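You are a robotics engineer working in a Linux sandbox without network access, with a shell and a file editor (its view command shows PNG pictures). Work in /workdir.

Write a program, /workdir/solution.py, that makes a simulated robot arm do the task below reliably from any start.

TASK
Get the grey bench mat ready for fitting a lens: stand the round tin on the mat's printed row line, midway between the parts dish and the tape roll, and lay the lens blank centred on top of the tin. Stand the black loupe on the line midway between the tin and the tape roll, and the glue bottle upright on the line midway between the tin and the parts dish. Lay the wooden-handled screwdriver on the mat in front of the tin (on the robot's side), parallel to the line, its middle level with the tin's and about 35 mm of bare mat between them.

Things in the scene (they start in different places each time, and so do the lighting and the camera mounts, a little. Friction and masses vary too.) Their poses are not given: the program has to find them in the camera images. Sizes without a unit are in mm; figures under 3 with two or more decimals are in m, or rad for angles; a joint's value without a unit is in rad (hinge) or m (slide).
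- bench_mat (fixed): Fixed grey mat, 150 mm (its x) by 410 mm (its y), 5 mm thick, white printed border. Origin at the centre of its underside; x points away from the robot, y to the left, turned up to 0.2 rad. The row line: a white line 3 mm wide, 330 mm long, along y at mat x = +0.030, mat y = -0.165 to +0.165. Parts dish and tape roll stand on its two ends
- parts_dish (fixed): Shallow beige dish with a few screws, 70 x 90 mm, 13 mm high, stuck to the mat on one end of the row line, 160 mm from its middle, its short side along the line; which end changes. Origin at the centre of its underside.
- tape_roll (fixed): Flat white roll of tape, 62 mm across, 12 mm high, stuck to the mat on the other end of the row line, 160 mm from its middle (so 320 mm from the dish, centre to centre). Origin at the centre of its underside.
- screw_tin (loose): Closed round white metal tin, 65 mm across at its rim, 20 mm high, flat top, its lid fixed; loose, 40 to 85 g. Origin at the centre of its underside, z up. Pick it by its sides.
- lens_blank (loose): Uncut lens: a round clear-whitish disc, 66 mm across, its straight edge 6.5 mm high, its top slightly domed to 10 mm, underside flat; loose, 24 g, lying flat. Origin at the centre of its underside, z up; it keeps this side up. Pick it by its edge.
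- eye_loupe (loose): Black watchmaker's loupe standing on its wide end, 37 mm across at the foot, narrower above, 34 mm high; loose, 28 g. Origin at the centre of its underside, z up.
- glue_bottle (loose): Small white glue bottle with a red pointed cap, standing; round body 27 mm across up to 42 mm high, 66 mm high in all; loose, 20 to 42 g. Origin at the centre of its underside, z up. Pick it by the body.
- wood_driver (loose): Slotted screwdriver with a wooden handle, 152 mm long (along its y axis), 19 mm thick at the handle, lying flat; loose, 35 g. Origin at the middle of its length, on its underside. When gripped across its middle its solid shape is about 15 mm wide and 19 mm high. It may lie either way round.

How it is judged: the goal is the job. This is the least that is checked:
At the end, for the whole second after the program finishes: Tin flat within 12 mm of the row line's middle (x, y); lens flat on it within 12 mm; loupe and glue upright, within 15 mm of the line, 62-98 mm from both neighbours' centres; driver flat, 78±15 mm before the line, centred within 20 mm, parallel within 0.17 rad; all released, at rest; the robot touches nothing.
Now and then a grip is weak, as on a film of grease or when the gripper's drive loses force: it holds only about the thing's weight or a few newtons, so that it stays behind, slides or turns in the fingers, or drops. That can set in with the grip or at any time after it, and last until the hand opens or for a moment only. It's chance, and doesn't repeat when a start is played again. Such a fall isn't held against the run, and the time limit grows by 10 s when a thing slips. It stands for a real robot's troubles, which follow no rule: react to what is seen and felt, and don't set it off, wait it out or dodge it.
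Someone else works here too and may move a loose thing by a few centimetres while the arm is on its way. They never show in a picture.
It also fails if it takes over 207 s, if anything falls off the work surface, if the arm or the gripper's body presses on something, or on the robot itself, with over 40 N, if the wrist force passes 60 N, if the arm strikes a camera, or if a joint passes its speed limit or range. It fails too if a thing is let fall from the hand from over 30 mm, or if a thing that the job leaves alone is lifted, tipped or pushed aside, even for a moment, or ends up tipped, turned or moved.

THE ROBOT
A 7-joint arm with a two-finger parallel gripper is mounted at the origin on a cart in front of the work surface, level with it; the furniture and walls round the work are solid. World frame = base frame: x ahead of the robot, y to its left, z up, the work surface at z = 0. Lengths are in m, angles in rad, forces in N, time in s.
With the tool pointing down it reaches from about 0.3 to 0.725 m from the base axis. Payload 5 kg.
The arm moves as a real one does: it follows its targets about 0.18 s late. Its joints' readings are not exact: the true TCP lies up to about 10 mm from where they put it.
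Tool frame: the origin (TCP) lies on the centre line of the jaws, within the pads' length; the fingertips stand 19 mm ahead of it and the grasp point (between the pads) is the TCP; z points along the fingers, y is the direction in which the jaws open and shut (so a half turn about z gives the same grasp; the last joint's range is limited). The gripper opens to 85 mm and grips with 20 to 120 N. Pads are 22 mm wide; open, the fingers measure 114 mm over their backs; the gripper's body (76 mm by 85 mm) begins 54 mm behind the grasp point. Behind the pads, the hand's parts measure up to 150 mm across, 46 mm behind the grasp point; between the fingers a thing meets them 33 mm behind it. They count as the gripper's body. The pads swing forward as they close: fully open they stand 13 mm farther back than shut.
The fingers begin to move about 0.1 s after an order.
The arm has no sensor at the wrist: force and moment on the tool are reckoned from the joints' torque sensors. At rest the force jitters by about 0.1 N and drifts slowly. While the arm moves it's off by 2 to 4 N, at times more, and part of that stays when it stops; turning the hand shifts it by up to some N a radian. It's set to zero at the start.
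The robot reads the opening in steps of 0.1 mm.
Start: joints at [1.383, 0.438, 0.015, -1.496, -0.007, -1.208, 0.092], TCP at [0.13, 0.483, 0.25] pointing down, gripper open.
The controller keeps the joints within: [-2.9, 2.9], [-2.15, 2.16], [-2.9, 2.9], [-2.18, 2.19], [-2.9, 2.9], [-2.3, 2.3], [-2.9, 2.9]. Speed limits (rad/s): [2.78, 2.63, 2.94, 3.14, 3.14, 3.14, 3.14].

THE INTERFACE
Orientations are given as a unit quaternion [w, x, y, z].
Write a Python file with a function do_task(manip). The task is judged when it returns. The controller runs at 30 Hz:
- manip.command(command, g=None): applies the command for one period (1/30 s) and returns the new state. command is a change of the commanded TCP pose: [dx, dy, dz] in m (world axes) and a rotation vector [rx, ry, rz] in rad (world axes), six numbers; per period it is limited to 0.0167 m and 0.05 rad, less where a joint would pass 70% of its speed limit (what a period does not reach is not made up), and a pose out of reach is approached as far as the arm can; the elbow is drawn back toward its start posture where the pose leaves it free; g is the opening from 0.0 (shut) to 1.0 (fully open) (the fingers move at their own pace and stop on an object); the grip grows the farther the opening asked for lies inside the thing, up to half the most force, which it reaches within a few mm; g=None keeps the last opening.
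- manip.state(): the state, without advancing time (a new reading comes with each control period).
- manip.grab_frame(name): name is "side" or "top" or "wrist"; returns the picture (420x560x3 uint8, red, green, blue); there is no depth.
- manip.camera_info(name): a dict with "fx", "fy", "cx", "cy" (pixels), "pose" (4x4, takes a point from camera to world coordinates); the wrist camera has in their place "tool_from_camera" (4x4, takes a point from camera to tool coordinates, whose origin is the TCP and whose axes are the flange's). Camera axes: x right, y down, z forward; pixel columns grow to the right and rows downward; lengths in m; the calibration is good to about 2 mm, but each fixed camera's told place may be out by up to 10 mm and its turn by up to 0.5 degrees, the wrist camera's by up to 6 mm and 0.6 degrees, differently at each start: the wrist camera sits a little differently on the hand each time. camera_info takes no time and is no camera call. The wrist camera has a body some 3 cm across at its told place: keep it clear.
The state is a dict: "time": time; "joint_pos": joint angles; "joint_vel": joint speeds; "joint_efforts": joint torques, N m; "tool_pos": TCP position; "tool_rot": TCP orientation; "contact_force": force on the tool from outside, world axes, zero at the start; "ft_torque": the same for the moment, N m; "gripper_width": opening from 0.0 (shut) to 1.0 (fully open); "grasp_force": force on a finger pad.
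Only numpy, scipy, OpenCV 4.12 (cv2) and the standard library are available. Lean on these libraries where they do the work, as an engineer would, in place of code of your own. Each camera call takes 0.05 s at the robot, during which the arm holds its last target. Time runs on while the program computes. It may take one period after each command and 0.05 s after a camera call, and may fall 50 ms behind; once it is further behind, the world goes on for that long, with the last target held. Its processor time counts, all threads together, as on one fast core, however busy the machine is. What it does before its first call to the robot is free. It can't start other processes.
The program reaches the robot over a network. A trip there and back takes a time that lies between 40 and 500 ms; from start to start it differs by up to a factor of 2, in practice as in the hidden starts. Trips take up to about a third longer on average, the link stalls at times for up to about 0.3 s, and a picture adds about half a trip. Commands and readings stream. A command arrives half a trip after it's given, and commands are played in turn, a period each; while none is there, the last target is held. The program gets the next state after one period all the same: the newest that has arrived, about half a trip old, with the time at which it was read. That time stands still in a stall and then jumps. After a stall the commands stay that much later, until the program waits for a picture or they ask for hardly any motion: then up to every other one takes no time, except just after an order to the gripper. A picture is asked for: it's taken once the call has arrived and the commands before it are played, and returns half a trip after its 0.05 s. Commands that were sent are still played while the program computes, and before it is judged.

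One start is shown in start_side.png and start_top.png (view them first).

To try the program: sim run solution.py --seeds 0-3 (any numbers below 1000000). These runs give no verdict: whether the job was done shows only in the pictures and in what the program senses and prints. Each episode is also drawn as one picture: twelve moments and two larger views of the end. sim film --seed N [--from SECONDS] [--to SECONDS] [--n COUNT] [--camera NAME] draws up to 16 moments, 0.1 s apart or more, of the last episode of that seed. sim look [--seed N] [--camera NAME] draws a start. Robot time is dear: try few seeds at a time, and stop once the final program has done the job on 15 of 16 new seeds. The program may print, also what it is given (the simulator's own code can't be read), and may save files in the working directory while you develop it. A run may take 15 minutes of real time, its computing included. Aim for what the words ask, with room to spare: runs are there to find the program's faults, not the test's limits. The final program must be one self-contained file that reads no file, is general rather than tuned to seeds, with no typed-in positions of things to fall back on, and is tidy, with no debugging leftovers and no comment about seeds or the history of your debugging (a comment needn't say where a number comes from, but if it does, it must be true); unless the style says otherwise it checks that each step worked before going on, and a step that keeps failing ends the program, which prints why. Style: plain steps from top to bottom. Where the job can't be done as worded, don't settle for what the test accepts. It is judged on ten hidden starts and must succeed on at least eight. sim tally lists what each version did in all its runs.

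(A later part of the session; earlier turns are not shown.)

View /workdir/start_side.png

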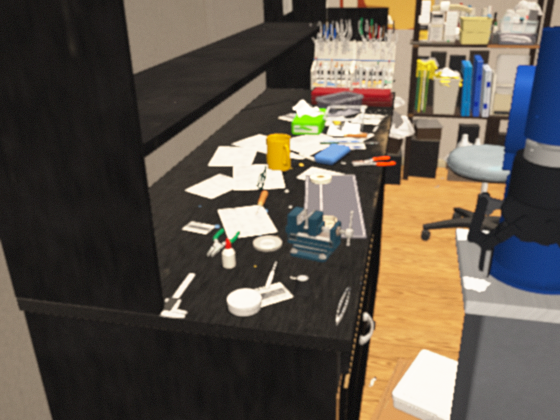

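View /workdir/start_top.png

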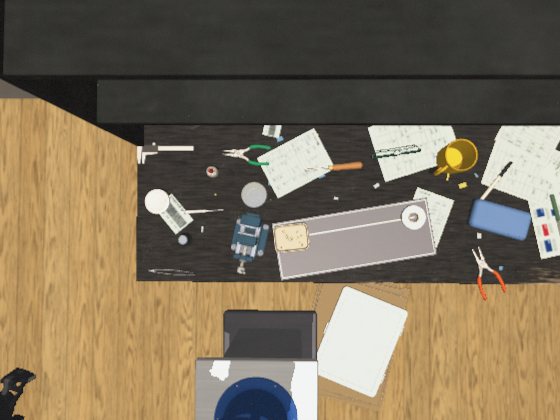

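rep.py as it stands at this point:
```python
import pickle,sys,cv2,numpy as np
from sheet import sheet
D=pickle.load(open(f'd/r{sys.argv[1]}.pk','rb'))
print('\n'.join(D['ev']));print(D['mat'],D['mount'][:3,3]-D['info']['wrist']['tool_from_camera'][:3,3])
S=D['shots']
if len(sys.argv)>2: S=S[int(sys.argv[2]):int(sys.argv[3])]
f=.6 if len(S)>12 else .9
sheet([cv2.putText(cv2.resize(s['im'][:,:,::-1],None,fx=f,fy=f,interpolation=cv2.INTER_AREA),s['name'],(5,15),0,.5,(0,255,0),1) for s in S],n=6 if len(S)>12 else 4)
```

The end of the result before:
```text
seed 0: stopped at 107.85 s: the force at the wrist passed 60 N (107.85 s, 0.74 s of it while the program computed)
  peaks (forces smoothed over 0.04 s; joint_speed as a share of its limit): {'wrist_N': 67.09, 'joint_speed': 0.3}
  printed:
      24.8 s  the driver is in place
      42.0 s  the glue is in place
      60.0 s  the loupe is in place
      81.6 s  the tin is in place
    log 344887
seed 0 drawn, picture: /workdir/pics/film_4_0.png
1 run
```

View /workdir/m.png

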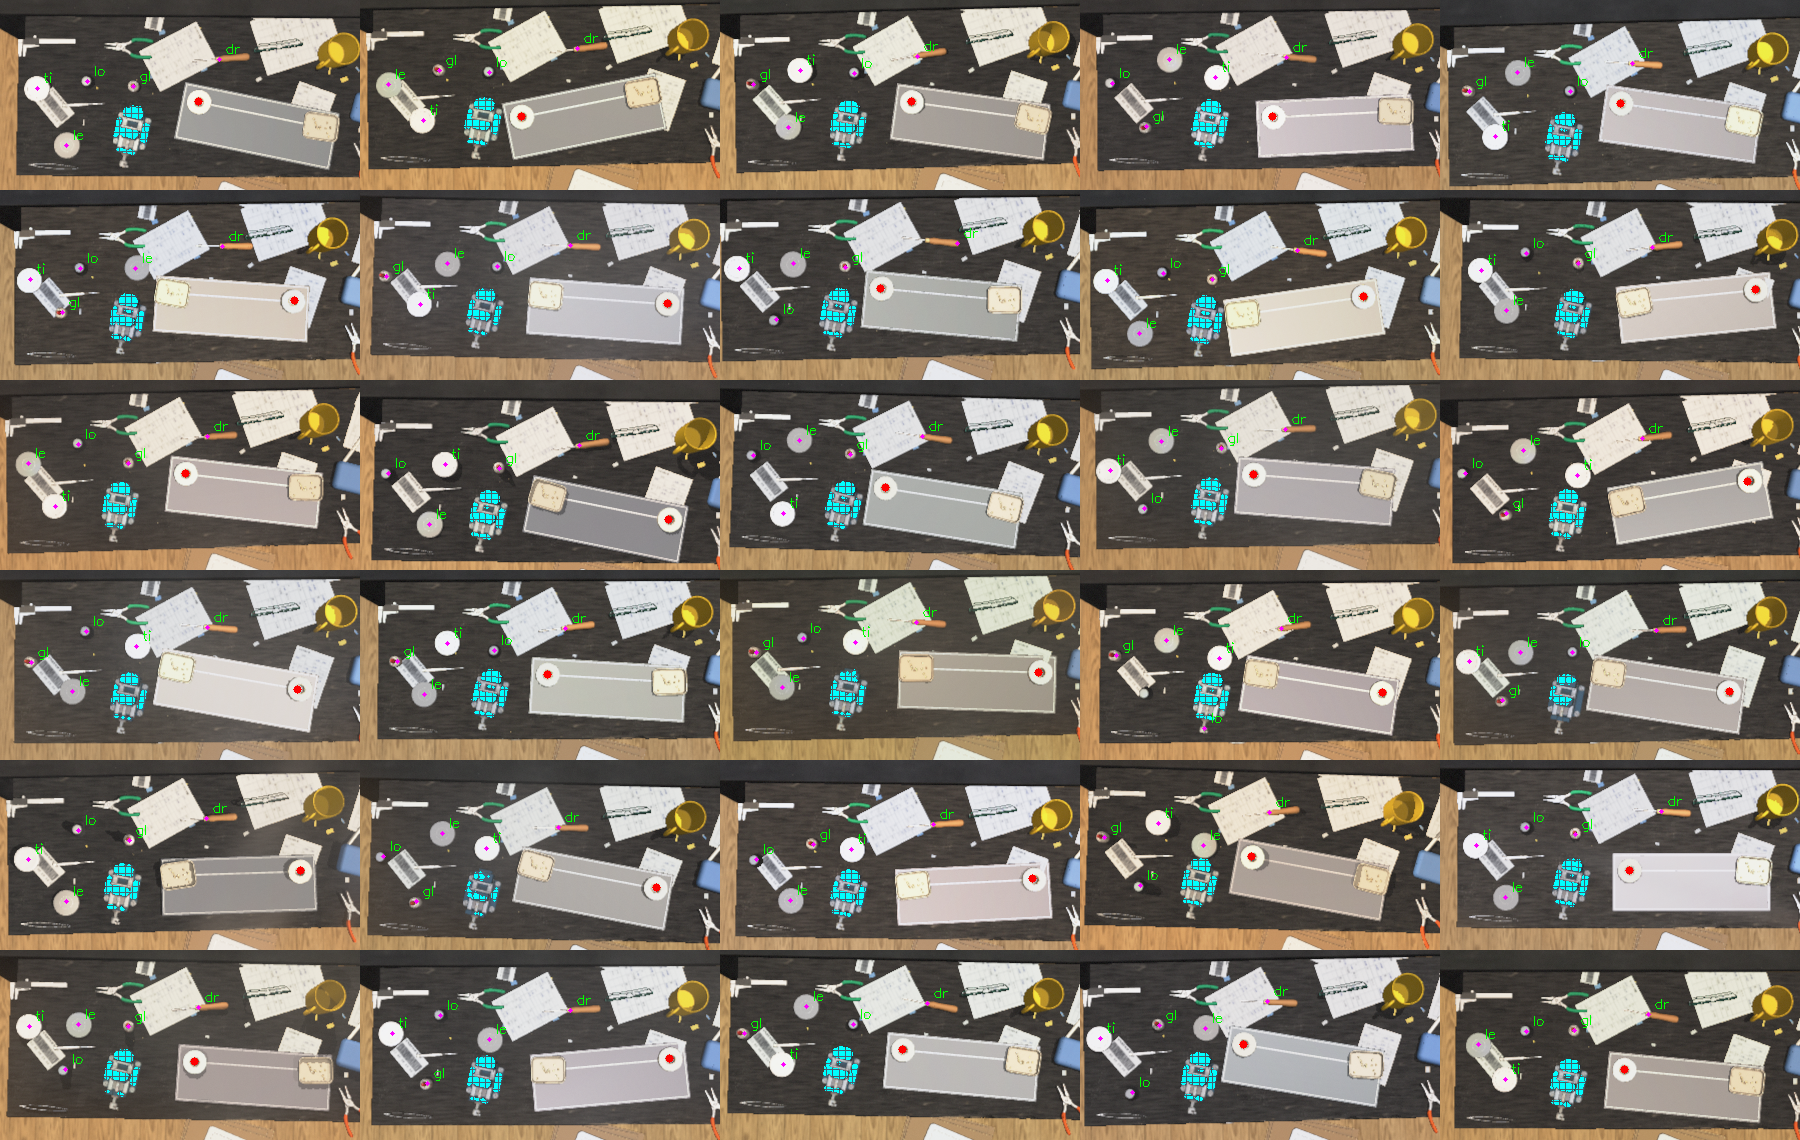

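```bash
cd /workdir; python3 rep.py 344887; cat > tr.py <<'E'
import pickle,sys,numpy as np
D=pickle.load(open(f'd/r{sys.argv[1]}.pk','rb'));a,b=map(float,sys.argv[2:4]);k=int(sys.argv[4]) if len(sys.argv)>4 else 2
for l in [l for l in D['log'] if a<l['time']<b][::k]:
    print(f"{l['time']:.2f} cmd {np.round(l['cmd'][:3]*1e3,1)} pos {np.round(l['tool_pos']*1e3,1)} F {np.round(l['contact_force'],1)} g {l['g']*85:.1f} w {l['gripper_width']*85:.1f} gf {l['grasp_force']:.1f} {l['tag']}")
E
python3 tr.py 344887 104 109 3; python3 tr.py 344887 88 95.5 3
```

View /workdir/m.png

```text
  11.0 #4 measure ['', 'driver', [0.6649, -0.2134, 0.0006], 0.09] -> [[0.6695, -0.2083, 0.0006], 1.6552]
  11.0 #4 error ['driver'] -> 26.928
  12.8 #5 measure ['', 'driver', [0.6695, -0.2083, 0.0006], 0.07] -> [[0.6676, -0.2099, 0.0006], 1.6555]
  14.7 #5 creep_down [0.0248] -> 0.0267
  18.2 #5 grip [0.018] -> True
  21.4 #6 sag ['', 'driver'] -> 0.003
  22.4 #6 creep_down [0.0228] -> 0.0391
  24.8 #7 measure ['', 'driver', [0.4447, -0.2988, 0.0056], 0.09] -> [[0.4469, -0.2987, 0.0056], 1.3813]
  24.8 #7 error ['driver'] -> 0.2532
  24.8 #7 say ['the driver is in place'] -> None
  27.6 #8 measure ['', 'glue', [0.5917, 0.0118, 0.0006], 0.09] -> [[0.5937, 0.0188, 0.0055], 0.0]
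  27.6 #8 error ['glue'] -> 60.0771
  29.1 #9 measure ['', 'glue', [0.5937, 0.0188, 0.0055], 0.07] -> [[0.5933, 0.0188, 0.0055], 0.0]
  31.7 #9 creep_down [0.0443] -> None
  33.8 #9 grip [0.027] -> True
  38.1 #10 sag ['', 'glue'] -> 0.0024
  39.8 #10 creep_down [0.0373] -> 0.0502
  42.0 #11 measure ['', 'glue', [0.5047, -0.3922, 0.0056], 0.09] -> [[0.5067, -0.392, 0.0076], 0.0]
  42.0 #11 error ['glue'] -> 0.2837
  42.0 #11 say ['the glue is in place'] -> None
  45.3 #12 measure ['', 'loupe', [0.6057, 0.1328, 0.0006], 0.09] -> [[0.6044, 0.1392, 0.0048], 0.0]
  45.3 #12 error ['loupe'] -> 54.3844
  46.9 #13 measure ['', 'loupe', [0.6044, 0.1392, 0.0048], 0.07] -> [[0.6034, 0.1387, 0.0036], 0.0]
  49.4 #13 creep_down [0.0276] -> None
  50.7 #13 grip [0.035] -> True
  55.0 #14 sag ['', 'loupe'] -> 0.001
  57.6 #14 creep_down [0.0226] -> 0.032
  60.0 #15 measure ['', 'loupe', [0.5357, -0.2353, 0.0056], 0.09] -> [[0.5368, -0.2359, 0.0092], 0.0]
  60.0 #15 error ['loupe'] -> 0.1778
  60.0 #15 say ['the loupe is in place'] -> None
  63.1 #16 measure ['', 'tin', [0.5877, 0.2648, 0.0006], 0.09] -> [[0.5838, 0.2695, 0.0055], 0.0]
  63.1 #16 error ['tin'] -> 83.8126
  64.9 #17 measure ['', 'tin', [0.5838, 0.2695, 0.0055], 0.07] -> [[0.5828, 0.2684, 0.0062], 0.0]
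  66.8 #17 creep_down [0.0238] -> None
  69.4 #17 grip [0.065] -> True
  75.0 #18 sag ['', 'tin'] -> 0.009
  79.2 #18 creep_down [0.0162] -> 0.0288
  81.6 #19 measure ['', 'tin', [0.5202, -0.3138, 0.0056], 0.09] -> [[0.523, -0.3132, 0.0101], 0.0]
  81.6 #19 error ['tin'] -> 0.407
  81.6 #19 say ['the tin is in place'] -> None
  84.8 #20 measure ['', 'lens', [0.4397, 0.1868, 0.0006], 0.09] -> [[0.4391, 0.1936, 0.0048], 0.0]
  84.8 #20 error ['lens'] -> inf
  86.7 #21 measure ['', 'lens', [0.4391, 0.1936, 0.0048], 0.07] -> [[0.4376, 0.1908, 0.0035], 0.0]
  90.2 #21 creep_down [0.0013] -> 0.0105
  93.0 #21 grip [0.066] -> True
  98.1 #22 sag ['', 'lens'] -> 0.004
  98.1 #22 measure ['', 'tin', [0.523, -0.3132, 0.0101], 0.06] -> [[0.5214, -0.3138, 0.0101], 0.0]
 101.0 #22 creep_down [0.0319] -> 0.0465
 103.2 #23 measure ['', 'lens', [0.523, -0.3132, 0.0256], 0.09] -> [[0.533, -0.3262, 0.0256], 0.0]
 103.2 #23 error ['lens'] -> 2.7335
 105.3 #24 measure ['', 'lens', [0.533, -0.3262, 0.0256], 0.07] -> [[0.5365, -0.3222, 0.0256], 0.0]
 107.1 #24 creep_down [0.0389] -> None
[ 0.49078431 -0.30794535  0.00559055 -0.19485534] [ 0.00504202 -0.00151541  0.00356687]
104.01 cmd [ 533.  -326.2   95.6] pos [ 536.3 -323.9  132.4] F [ 0.3 -7.5 -0.3] g 85.0 w 85.0 gf 0.0 follow<pick
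104.12 cmd [ 533.  -326.2   81.1] pos [ 534.8 -324.9  128.4] F [ 1.5 -6.7  0.5] g 85.0 w 85.0 gf 0.0 follow<pick
104.22 cmd [ 533.  -326.2   69.7] pos [ 534.5 -325.   122.6] F [ 0.1 -7.2  0.7] g 85.0 w 85.0 gf 0.0 follow<pick
104.32 cmd [ 533.  -326.2   61.9] pos [ 536.4 -325.8  113.5] F [ 1. -8.  1.] g 85.0 w 85.0 gf 0.0 follow<pick
104.40 cmd [ 533.  -326.2   57.4] pos [ 534.7 -326.3  102.6] F [ 0.6 -7.4 -0.3] g 85.0 w 85.0 gf 0.0 follow<pick
104.52 cmd [ 533.  -326.2   56.4] pos [ 532.5 -326.6   85.6] F [ 0.6 -7.4  0.7] g 85.0 w 85.0 gf 0.0 wait<settle
104.61 cmd [ 533.  -326.2   56.4] pos [ 532.2 -326.    73.7] F [ 0.6 -7.9 -0.4] g 85.0 w 85.0 gf 0.0 wait<settle
104.72 cmd [ 533.  -326.2   56.4] pos [ 532.5 -325.2   63.8] F [-0.2 -7.  -0.5] g 85.0 w 85.0 gf 0.0 wait<settle
104.82 cmd [ 533.  -326.2   56.4] pos [ 532.8 -325.2   59. ] F [-0.5 -7.1  0.3] g 85.0 w 85.0 gf 0.0 wait<settle
105.37 cmd [ 533.  -326.2   56.4] pos [ 532.9 -326.8   57.7] F [ 0.4 -7.7  0.7] g 85.0 w 85.0 gf 0.0 follow<pick
105.44 cmd [ 534.3 -324.8   56. ] pos [ 532.7 -326.7   57.2] F [ 0.3 -8.1 -0.2] g 85.0 w 85.0 gf 0.0 follow<pick
105.58 cmd [ 535.8 -323.1   52.6] pos [ 532.6 -326.    56.5] F [ 0.3 -7.9  0.2] g 85.0 w 85.0 gf 0.0 follow<pick
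105.67 cmd [ 536.5 -322.2   46.2] pos [ 532.7 -325.9   56.4] F [ 0.5 -7.8  0.1] g 85.0 w 85.0 gf 0.0 follow<pick
105.78 cmd [ 536.5 -322.2   41.9] pos [ 532.9 -325.4   56.4] F [ 0.7 -7.3 -0.2] g 85.0 w 85.0 gf 0.0 follow<pick
105.87 cmd [ 536.5 -322.2   40.9] pos [ 533.3 -324.2   56. ] F [-0.1 -6.9  0.8] g 85.0 w 85.0 gf 0.0 wait<settle
105.96 cmd [ 536.5 -322.2   40.9] pos [ 534.7 -323.2   53.5] F [ 0.1 -7.9  1.3] g 85.0 w 85.0 gf 0.0 wait<settle
106.07 cmd [ 536.5 -322.2   40.9] pos [ 536.  -321.7   47.7] F [-0.2 -7.6 -0.4] g 85.0 w 85.0 gf 0.0 wait<settle
106.17 cmd [ 536.5 -322.2   40.9] pos [ 536.2 -321.2   42.7] F [ 0.7 -7.4  0.3] g 85.0 w 85.0 gf 0.0 creep_down<g
106.28 cmd [ 536.5 -322.2   40.6] pos [ 536.  -321.6   40.6] F [ 0.5 -7.2  0.7] g 85.0 w 85.0 gf 0.0 creep_down<g
106.37 cmd [ 536.5 -322.2   40.1] pos [ 536.  -322.1   40.7] F [ 0.3 -7.2  1. ] g 85.0 w 85.0 gf 0.0 creep_down<g
106.46 cmd [ 536.5 -322.2   39.6] pos [ 536.  -322.    40.7] F [-0.3 -7.5  0.6] g 85.0 w 85.0 gf 0.0 creep_down<g
106.56 cmd [ 536.5 -322.2   39.1] pos [ 536.  -321.9   40.7] F [-0.2 -7.4  0.7] g 85.0 w 85.0 gf 0.0 creep_down<g
106.67 cmd [ 536.5 -322.2   38.7] pos [ 536.3 -321.6   40.7] F [-0.5 -7.6  0.8] g 85.0 w 85.0 gf 0.0 creep_down<g
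106.77 cmd [ 536.5 -322.2   38.7] pos [ 536.5 -321.6   40.7] F [-0.5 -7.5  0.7] g 85.0 w 85.0 gf 0.0 creep_down<g
106.86 cmd [ 536.5 -322.2   38.7] pos [ 536.6 -321.7   40.8] F [-0.7 -7.4  0.5] g 85.0 w 85.0 gf 0.0 creep_down<g
106.97 cmd [ 536.5 -322.2   38.7] pos [ 536.7 -322.    40.7] F [-0.5 -7.6  1.1] g 85.0 w 85.0 gf 0.0 creep_down<g
107.08 cmd [ 536.5 -322.2   38.5] pos [ 536.4 -321.8   39.8] F [ 0.2 -8.  -0.1] g 85.0 w 85.0 gf 0.0 creep_down<g
107.17 cmd [ 536.5 -322.2   38.2] pos [ 536.  -321.6   38.9] F [ 0.9 -8.1 -0.1] g 85.0 w 85.0 gf 0.0 follow<pick
107.27 cmd [ 536.5 -322.2   38.6] pos [ 535.9 -321.5   38.7] F [ 1.  -8.2 -0.2] g 85.0 w 85.0 gf 0.0 follow<pick
107.38 cmd [ 536.5 -322.2   38.9] pos [ 536.  -321.6   38.8] F [ 0.7 -7.9 -0.2] g 66.0 w 85.0 gf 0.0 wait<grip
107.47 cmd [ 536.5 -322.2   38.9] pos [ 536.6 -321.9   39.2] F [ 0.2 -7.3  0.2] g 66.0 w 85.0 gf 0.0 wait<grip
107.58 cmd [ 536.5 -322.2   38.9] pos [ 536.6 -321.9   39.3] F [-0.1 -7.5  0.6] g 66.0 w 85.0 gf 0.0 wait<grip
107.67 cmd [ 536.5 -322.2   38.9] pos [ 536.6 -321.9   39.3] F [-0.3 -7.2  0.5] g 66.0 w 85.0 gf 0.0 wait<grip
88.03 cmd [437.6 190.8  15. ] pos [437.2 190.9  17. ] F [-1.1 -8.   0.4] g 85.0 w 85.0 gf 0.0 creep_down<g
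88.13 cmd [437.6 190.8  15. ] pos [437.3 191.1  17.1] F [-0.6 -7.6  0.3] g 85.0 w 85.0 gf 0.0 creep_down<g
88.23 cmd [437.6 190.8  15. ] pos [437.5 191.1  17.1] F [-0.9 -7.3  0.2] g 85.0 w 85.0 gf 0.0 creep_down<g
88.33 cmd [437.6 190.8  15. ] pos [437.3 190.9  16.5] F [-1.2 -7.4  0.1] g 85.0 w 85.0 gf 0.0 creep_down<g
88.43 cmd [437.6 190.8  14.5] pos [436.8 190.7  15.6] F [-0.9 -7.2 -0.3] g 85.0 w 85.0 gf 0.0 creep_down<g
88.52 cmd [437.6 190.8  14. ] pos [436.5 190.5  15.1] F [-0.9 -7.2 -0.2] g 85.0 w 85.0 gf 0.0 creep_down<g
88.62 cmd [437.6 190.8  13.5] pos [436.4 190.4  15. ] F [-1.1 -7.2  0. ] g 85.0 w 85.0 gf 0.0 creep_down<g
88.73 cmd [437.6 190.8  13. ] pos [436.3 190.4  15.1] F [-0.9 -7.  -0.3] g 85.0 w 85.0 gf 0.0 creep_down<g
88.83 cmd [437.6 190.8  13. ] pos [436.2 190.3  15. ] F [-0.9 -7.1 -0.4] g 85.0 w 85.0 gf 0.0 creep_down<g
88.93 cmd [437.6 190.8  12.8] pos [437.1 190.8  14.5] F [-2.4 -7.2  0.6] g 85.0 w 85.0 gf 0.0 creep_down<g
89.03 cmd [437.6 190.8  12.3] pos [437.4 191.   14. ] F [-2.  -7.1  1.3] g 85.0 w 85.0 gf 0.0 creep_down<g
89.12 cmd [437.6 190.8  11.8] pos [437.4 191.   13.5] F [-1.5 -7.5  0.8] g 85.0 w 85.0 gf 0.0 creep_down<g
89.22 cmd [437.6 190.8  11.4] pos [437.4 191.   13.4] F [-1.6 -7.6  0.8] g 85.0 w 85.0 gf 0.0 creep_down<g
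89.33 cmd [437.6 190.8  11.4] pos [437.7 191.1  13.4] F [-1.2 -7.6  0.4] g 85.0 w 85.0 gf 0.0 creep_down<g
89.43 cmd [437.6 190.8  11.3] pos [437.7 191.2  13. ] F [-1.1 -7.5  0.3] g 85.0 w 85.0 gf 0.0 creep_down<g
89.53 cmd [437.6 190.8  10.9] pos [437.7 191.1  12.5] F [-0.8 -7.3  0.4] g 85.0 w 85.0 gf 0.0 creep_down<g
89.62 cmd [437.6 190.8  10.4] pos [437.6 191.1  12.1] F [-1.1 -7.  -0.1] g 85.0 w 85.0 gf 0.0 creep_down<g
89.73 cmd [437.6 190.8   9.9] pos [437.6 191.1  11.8] F [-0.9 -7.3 -0.2] g 85.0 w 85.0 gf 0.0 creep_down<g
89.83 cmd [437.6 190.8   9.8] pos [437.7 191.1  11.8] F [-1.2 -7.1 -0.3] g 85.0 w 85.0 gf 0.0 creep_down<g
89.92 cmd [437.6 190.8   9.8] pos [437.8 191.2  11.6] F [-1.2 -7.3 -0. ] g 85.0 w 85.0 gf 0.0 creep_down<g
90.03 cmd [437.6 190.8   9.5] pos [437.7 191.2  11.1] F [-1.5 -7.2  0. ] g 85.0 w 85.0 gf 0.0 creep_down<g
90.13 cmd [437.6 190.8   9. ] pos [437.7 191.1  10.6] F [-1.8 -6.6  3.9] g 85.0 w 85.0 gf 1.9 creep_down<g
90.22 cmd [437.6 190.8  10.5] pos [437.7 191.1  10.5] F [-5.9 -6.6 11.5] g 85.0 w 85.0 gf 5.5 follow<pick
90.33 cmd [437.6 190.8  11. ] pos [437.7 191.1  10.5] F [-4.  -6.  11.6] g 85.0 w 85.0 gf 5.6 follow<pick
90.43 cmd [437.6 190.8  12.7] pos [437.8 191.1  10.5] F [-7.9 -7.  20. ] g 85.0 w 85.0 gf 9.9 follow<pick
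90.54 cmd [437.6 190.8  15.5] pos [437.8 191.2  10.4] F [-11.3  -6.2  27.1] g 85.0 w 85.0 gf 13.7 follow<pick
90.60 cmd [437.6 190.8  17.4] pos [437.8 191.1  10.4] F [-10.3  -6.9  24.1] g 85.0 w 85.0 gf 12.2 follow<pick
90.73 cmd [437.6 190.8  18. ] pos [437.7 191.1  10.4] F [-8.  -5.9 18.5] g 85.0 w 85.0 gf 9.5 wait<settle
90.83 cmd [437.6 190.8  18. ] pos [437.8 191.2  10.5] F [-8.2 -6.5 13.7] g 85.0 w 85.0 gf 7.0 wait<settle
90.92 cmd [437.6 190.8  18. ] pos [437.7 191.1  10.7] F [-2.9 -6.7  0.2] g 85.0 w 85.0 gf 0.3 wait<settle
91.04 cmd [437.6 190.8  18. ] pos [437.2 190.7  12.7] F [-1.1 -7.2 -0.9] g 85.0 w 85.0 gf 0.0 wait<settle
91.12 cmd [437.6 190.8  18. ] pos [437.6 190.8  15.1] F [-0.9 -7.   0.4] g 85.0 w 85.0 gf 0.0 wait<settle
91.22 cmd [437.6 190.8  18. ] pos [438.1 191.1  17.2] F [-2.  -8.3 -0.9] g 66.0 w 85.0 gf 0.0 wait<grip
91.32 cmd [437.6 190.8  18. ] pos [438.1 191.4  18.1] F [-1.7 -8.  -0.9] g 66.0 w 85.0 gf 0.0 wait<grip
91.42 cmd [437.6 190.8  18. ] pos [437.9 191.3  18.2] F [-1.4 -8.  -0.8] g 66.0 w 85.0 gf 0.0 wait<grip
91.53 cmd [437.6 190.8  18. ] pos [437.8 191.1  18.2] F [-1.2 -7.9 -0.5] g 66.0 w 83.6 gf 0.0 wait<grip
91.63 cmd [437.6 190.8  18. ] pos [437.7 191.1  18.3] F [-1.2 -7.9 -0.4] g 66.0 w 70.6 gf 0.0 wait<grip
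91.73 cmd [437.6 190.8  18. ] pos [437.7 191.1  18.3] F [-0.9 -7.8 -0.5] g 65.9 w 66.0 gf 0.0 grip<g
91.84 cmd [437.6 190.8  18. ] pos [437.6 191.2  18.3] F [-1.  -8.  -0.7] g 65.5 w 66.0 gf 0.0 grip<g
91.92 cmd [437.6 190.8  18. ] pos [437.6 191.1  18.4] F [-1.2 -8.1 -1.1] g 65.1 w 66.0 gf 0.0 grip<g
92.04 cmd [437.6 190.8  18. ] pos [437.6 191.1  18.4] F [-0.7 -7.7 -1. ] g 64.7 w 66.0 gf 0.0 grip<g
92.12 cmd [437.6 190.8  18. ] pos [437.7 191.1  18.4] F [-0.6 -7.5 -1.3] g 64.3 w 65.9 gf 0.0 grip<g
92.13 cmd [437.6 190.8  18. ] pos [437.7 191.1  18.4] F [-0.7 -7.6 -1.3] g 63.9 w 65.8 gf 0.0 grip<g
92.13 cmd [437.6 190.8  18. ] pos [437.7 191.1  18.4] F [-0.7 -7.6 -1.3] g 63.5 w 65.8 gf 0.0 grip<g
92.41 cmd [437.6 190.8  18. ] pos [437.7 191.1  18.5] F [-2.2 -6.8  4. ] g 56.9 w 64.8 gf 3.4 follow<grip
92.41 cmd [437.6 190.8  18.4] pos [437.7 191.1  18.5] F [-2.2 -6.8  4. ] g 56.9 w 64.8 gf 3.4 follow<grip
92.41 cmd [437.6 190.8  19.5] pos [437.7 191.1  18.5] F [-2.2 -6.8  4. ] g 56.9 w 64.8 gf 3.4 follow<grip
92.73 cmd [437.6 190.8  20.6] pos [437.8 191.2  18.7] F [-2.7 -7.7  4.6] g 56.9 w 64.3 gf 10.2 follow<grip
92.83 cmd [437.6 190.8  21. ] pos [437.9 191.2  18.9] F [-0.6 -7.4 -0.7] g 56.9 w 63.9 gf 15.5 follow<grip
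92.92 cmd [437.6 190.8  21. ] pos [437.9 191.2  18.9] F [-1.1 -7.9  3.1] g 56.9 w 63.7 gf 19.5 wait<grip
93.09 cmd [437.6 190.8  21. ] pos [438.  191.3  19.6] F [-2.7 -7.9  6.9] g 56.9 w 61.6 gf 63.0 follow<carry
93.19 cmd [437.6 190.8  23.3] pos [438.2 191.4  19.8] F [-0.2 -7.5 -1.8] g 56.9 w 61.5 gf 65.0 follow<carry
93.29 cmd [437.6 190.8  29. ] pos [437.6 191.2  20.5] F [-0.4 -7.6 -1.7] g 56.9 w 61.5 gf 65.0 follow<carry
93.38 cmd [437.6 190.8  35.3] pos [437.7 191.4  21.2] F [-1.1 -7.1 -1.8] g 56.9 w 61.5 gf 65.0 follow<carry
93.50 cmd [437.6 190.8  38.1] pos [437.7 191.5  21.6] F [-1.6 -7.1 -1.7] g 56.9 w 61.5 gf 65.0 follow<carry
93.59 cmd [438.  190.6  38.3] pos [437.5 191.4  21.6] F [-1.5 -7.3 -1.7] g 56.9 w 61.5 gf 65.0 follow<carry
93.69 cmd [441.8 188.9  38.4] pos [436.9 190.9  22.3] F [-1.3 -8.  -1.3] g 56.9 w 61.5 gf 65.0 follow<carry
93.79 cmd [449.3 185.4  38.5] pos [436.7 190.2  26.2] F [-0.7 -8.  -1.6] g 56.9 w 61.5 gf 65.0 follow<carry
93.89 cmd [460.5 180.   38.8] pos [437.8 190.8  32.7] F [-0.6 -7.8 -0.6] g 56.9 w 61.5 gf 65.0 follow<carry
93.98 cmd [475.3 172.5  39.1] pos [438.6 191.6  37.7] F [-0.3 -8.3 -0.7] g 56.9 w 61.5 gf 65.0 follow<carry
94.08 cmd [491.1 163.9  39.5] pos [438.9 191.9  39.7] F [-1.7 -8.   0.4] g 56.9 w 61.5 gf 65.0 follow<carry
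94.18 cmd [506.6 154.8  39.9] pos [441.2 192.2  41.1] F [-1.4 -8.  -1.4] g 56.9 w 61.5 gf 65.0 follow<carry
94.28 cmd [521.7 145.   40.4] pos [449.2 188.5  43.6] F [-0.7 -7.7 -0.5] g 56.9 w 61.5 gf 65.0 follow<carry
94.36 cmd [536.3 134.5  40.9] pos [457.8 182.5  44.1] F [-1.3 -7.6 -0.1] g 56.9 w 61.5 gf 65.0 follow<carry
94.48 cmd [550.2 123.3  41.4] pos [473.6 173.3  42.2] F [-2.6 -6.2 -0.9] g 56.9 w 61.5 gf 65.0 follow<carry
94.59 cmd [563.5 111.2  42. ] pos [489.7 164.4  41.6] F [-0.5 -6.9 -0.6] g 56.9 w 61.5 gf 65.0 follow<carry
94.69 cmd [575.9  98.3  42.7] pos [505.3 155.   42.1] F [-1.6 -6.8 -0.9] g 56.9 w 61.5 gf 65.1 follow<carry
94.80 cmd [587.1  84.6  43.9] pos [521.7 144.2  42.7] F [-1.  -7.1 -1.1] g 56.9 w 61.5 gf 65.1 follow<carry
94.88 cmd [597.2  70.   44.9] pos [533.8 135.6  43.2] F [-1.3 -6.4  0.6] g 56.9 w 61.5 gf 65.1 follow<carry
94.99 cmd [605.8  54.5  45.6] pos [549.  123.6  43.7] F [-1.  -8.  -0.1] g 56.9 w 61.5 gf 65.1 follow<carry
95.08 cmd [612.9  38.3  46.2] pos [561.2 112.6  44.2] F [-1.3 -6.9 -1.6] g 56.9 w 61.5 gf 65.1 follow<carry
95.18 cmd [618.3  21.4  46.2] pos [573.7  99.9  44.8] F [-1.4 -7.2  0.2] g 56.9 w 61.5 gf 65.1 follow<carry
95.29 cmd [622.    3.9  46.3] pos [586.1  85.2  45.8] F [-2.  -7.6 -0.5] g 56.9 w 61.5 gf 65.0 follow<carry
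95.38 cmd [623.9 -13.8  46.6] pos [595.5  71.9  46.8] F [-1.1 -6.8 -1.4] g 56.9 w 61.5 gf 65.0 follow<carry
95.46 cmd [624.1 -31.7  47.2] pos [602.4  60.6  47.4] F [-1.2 -6.6  0.2] g 56.9 w 61.5 gf 65.0 follow<carry
```

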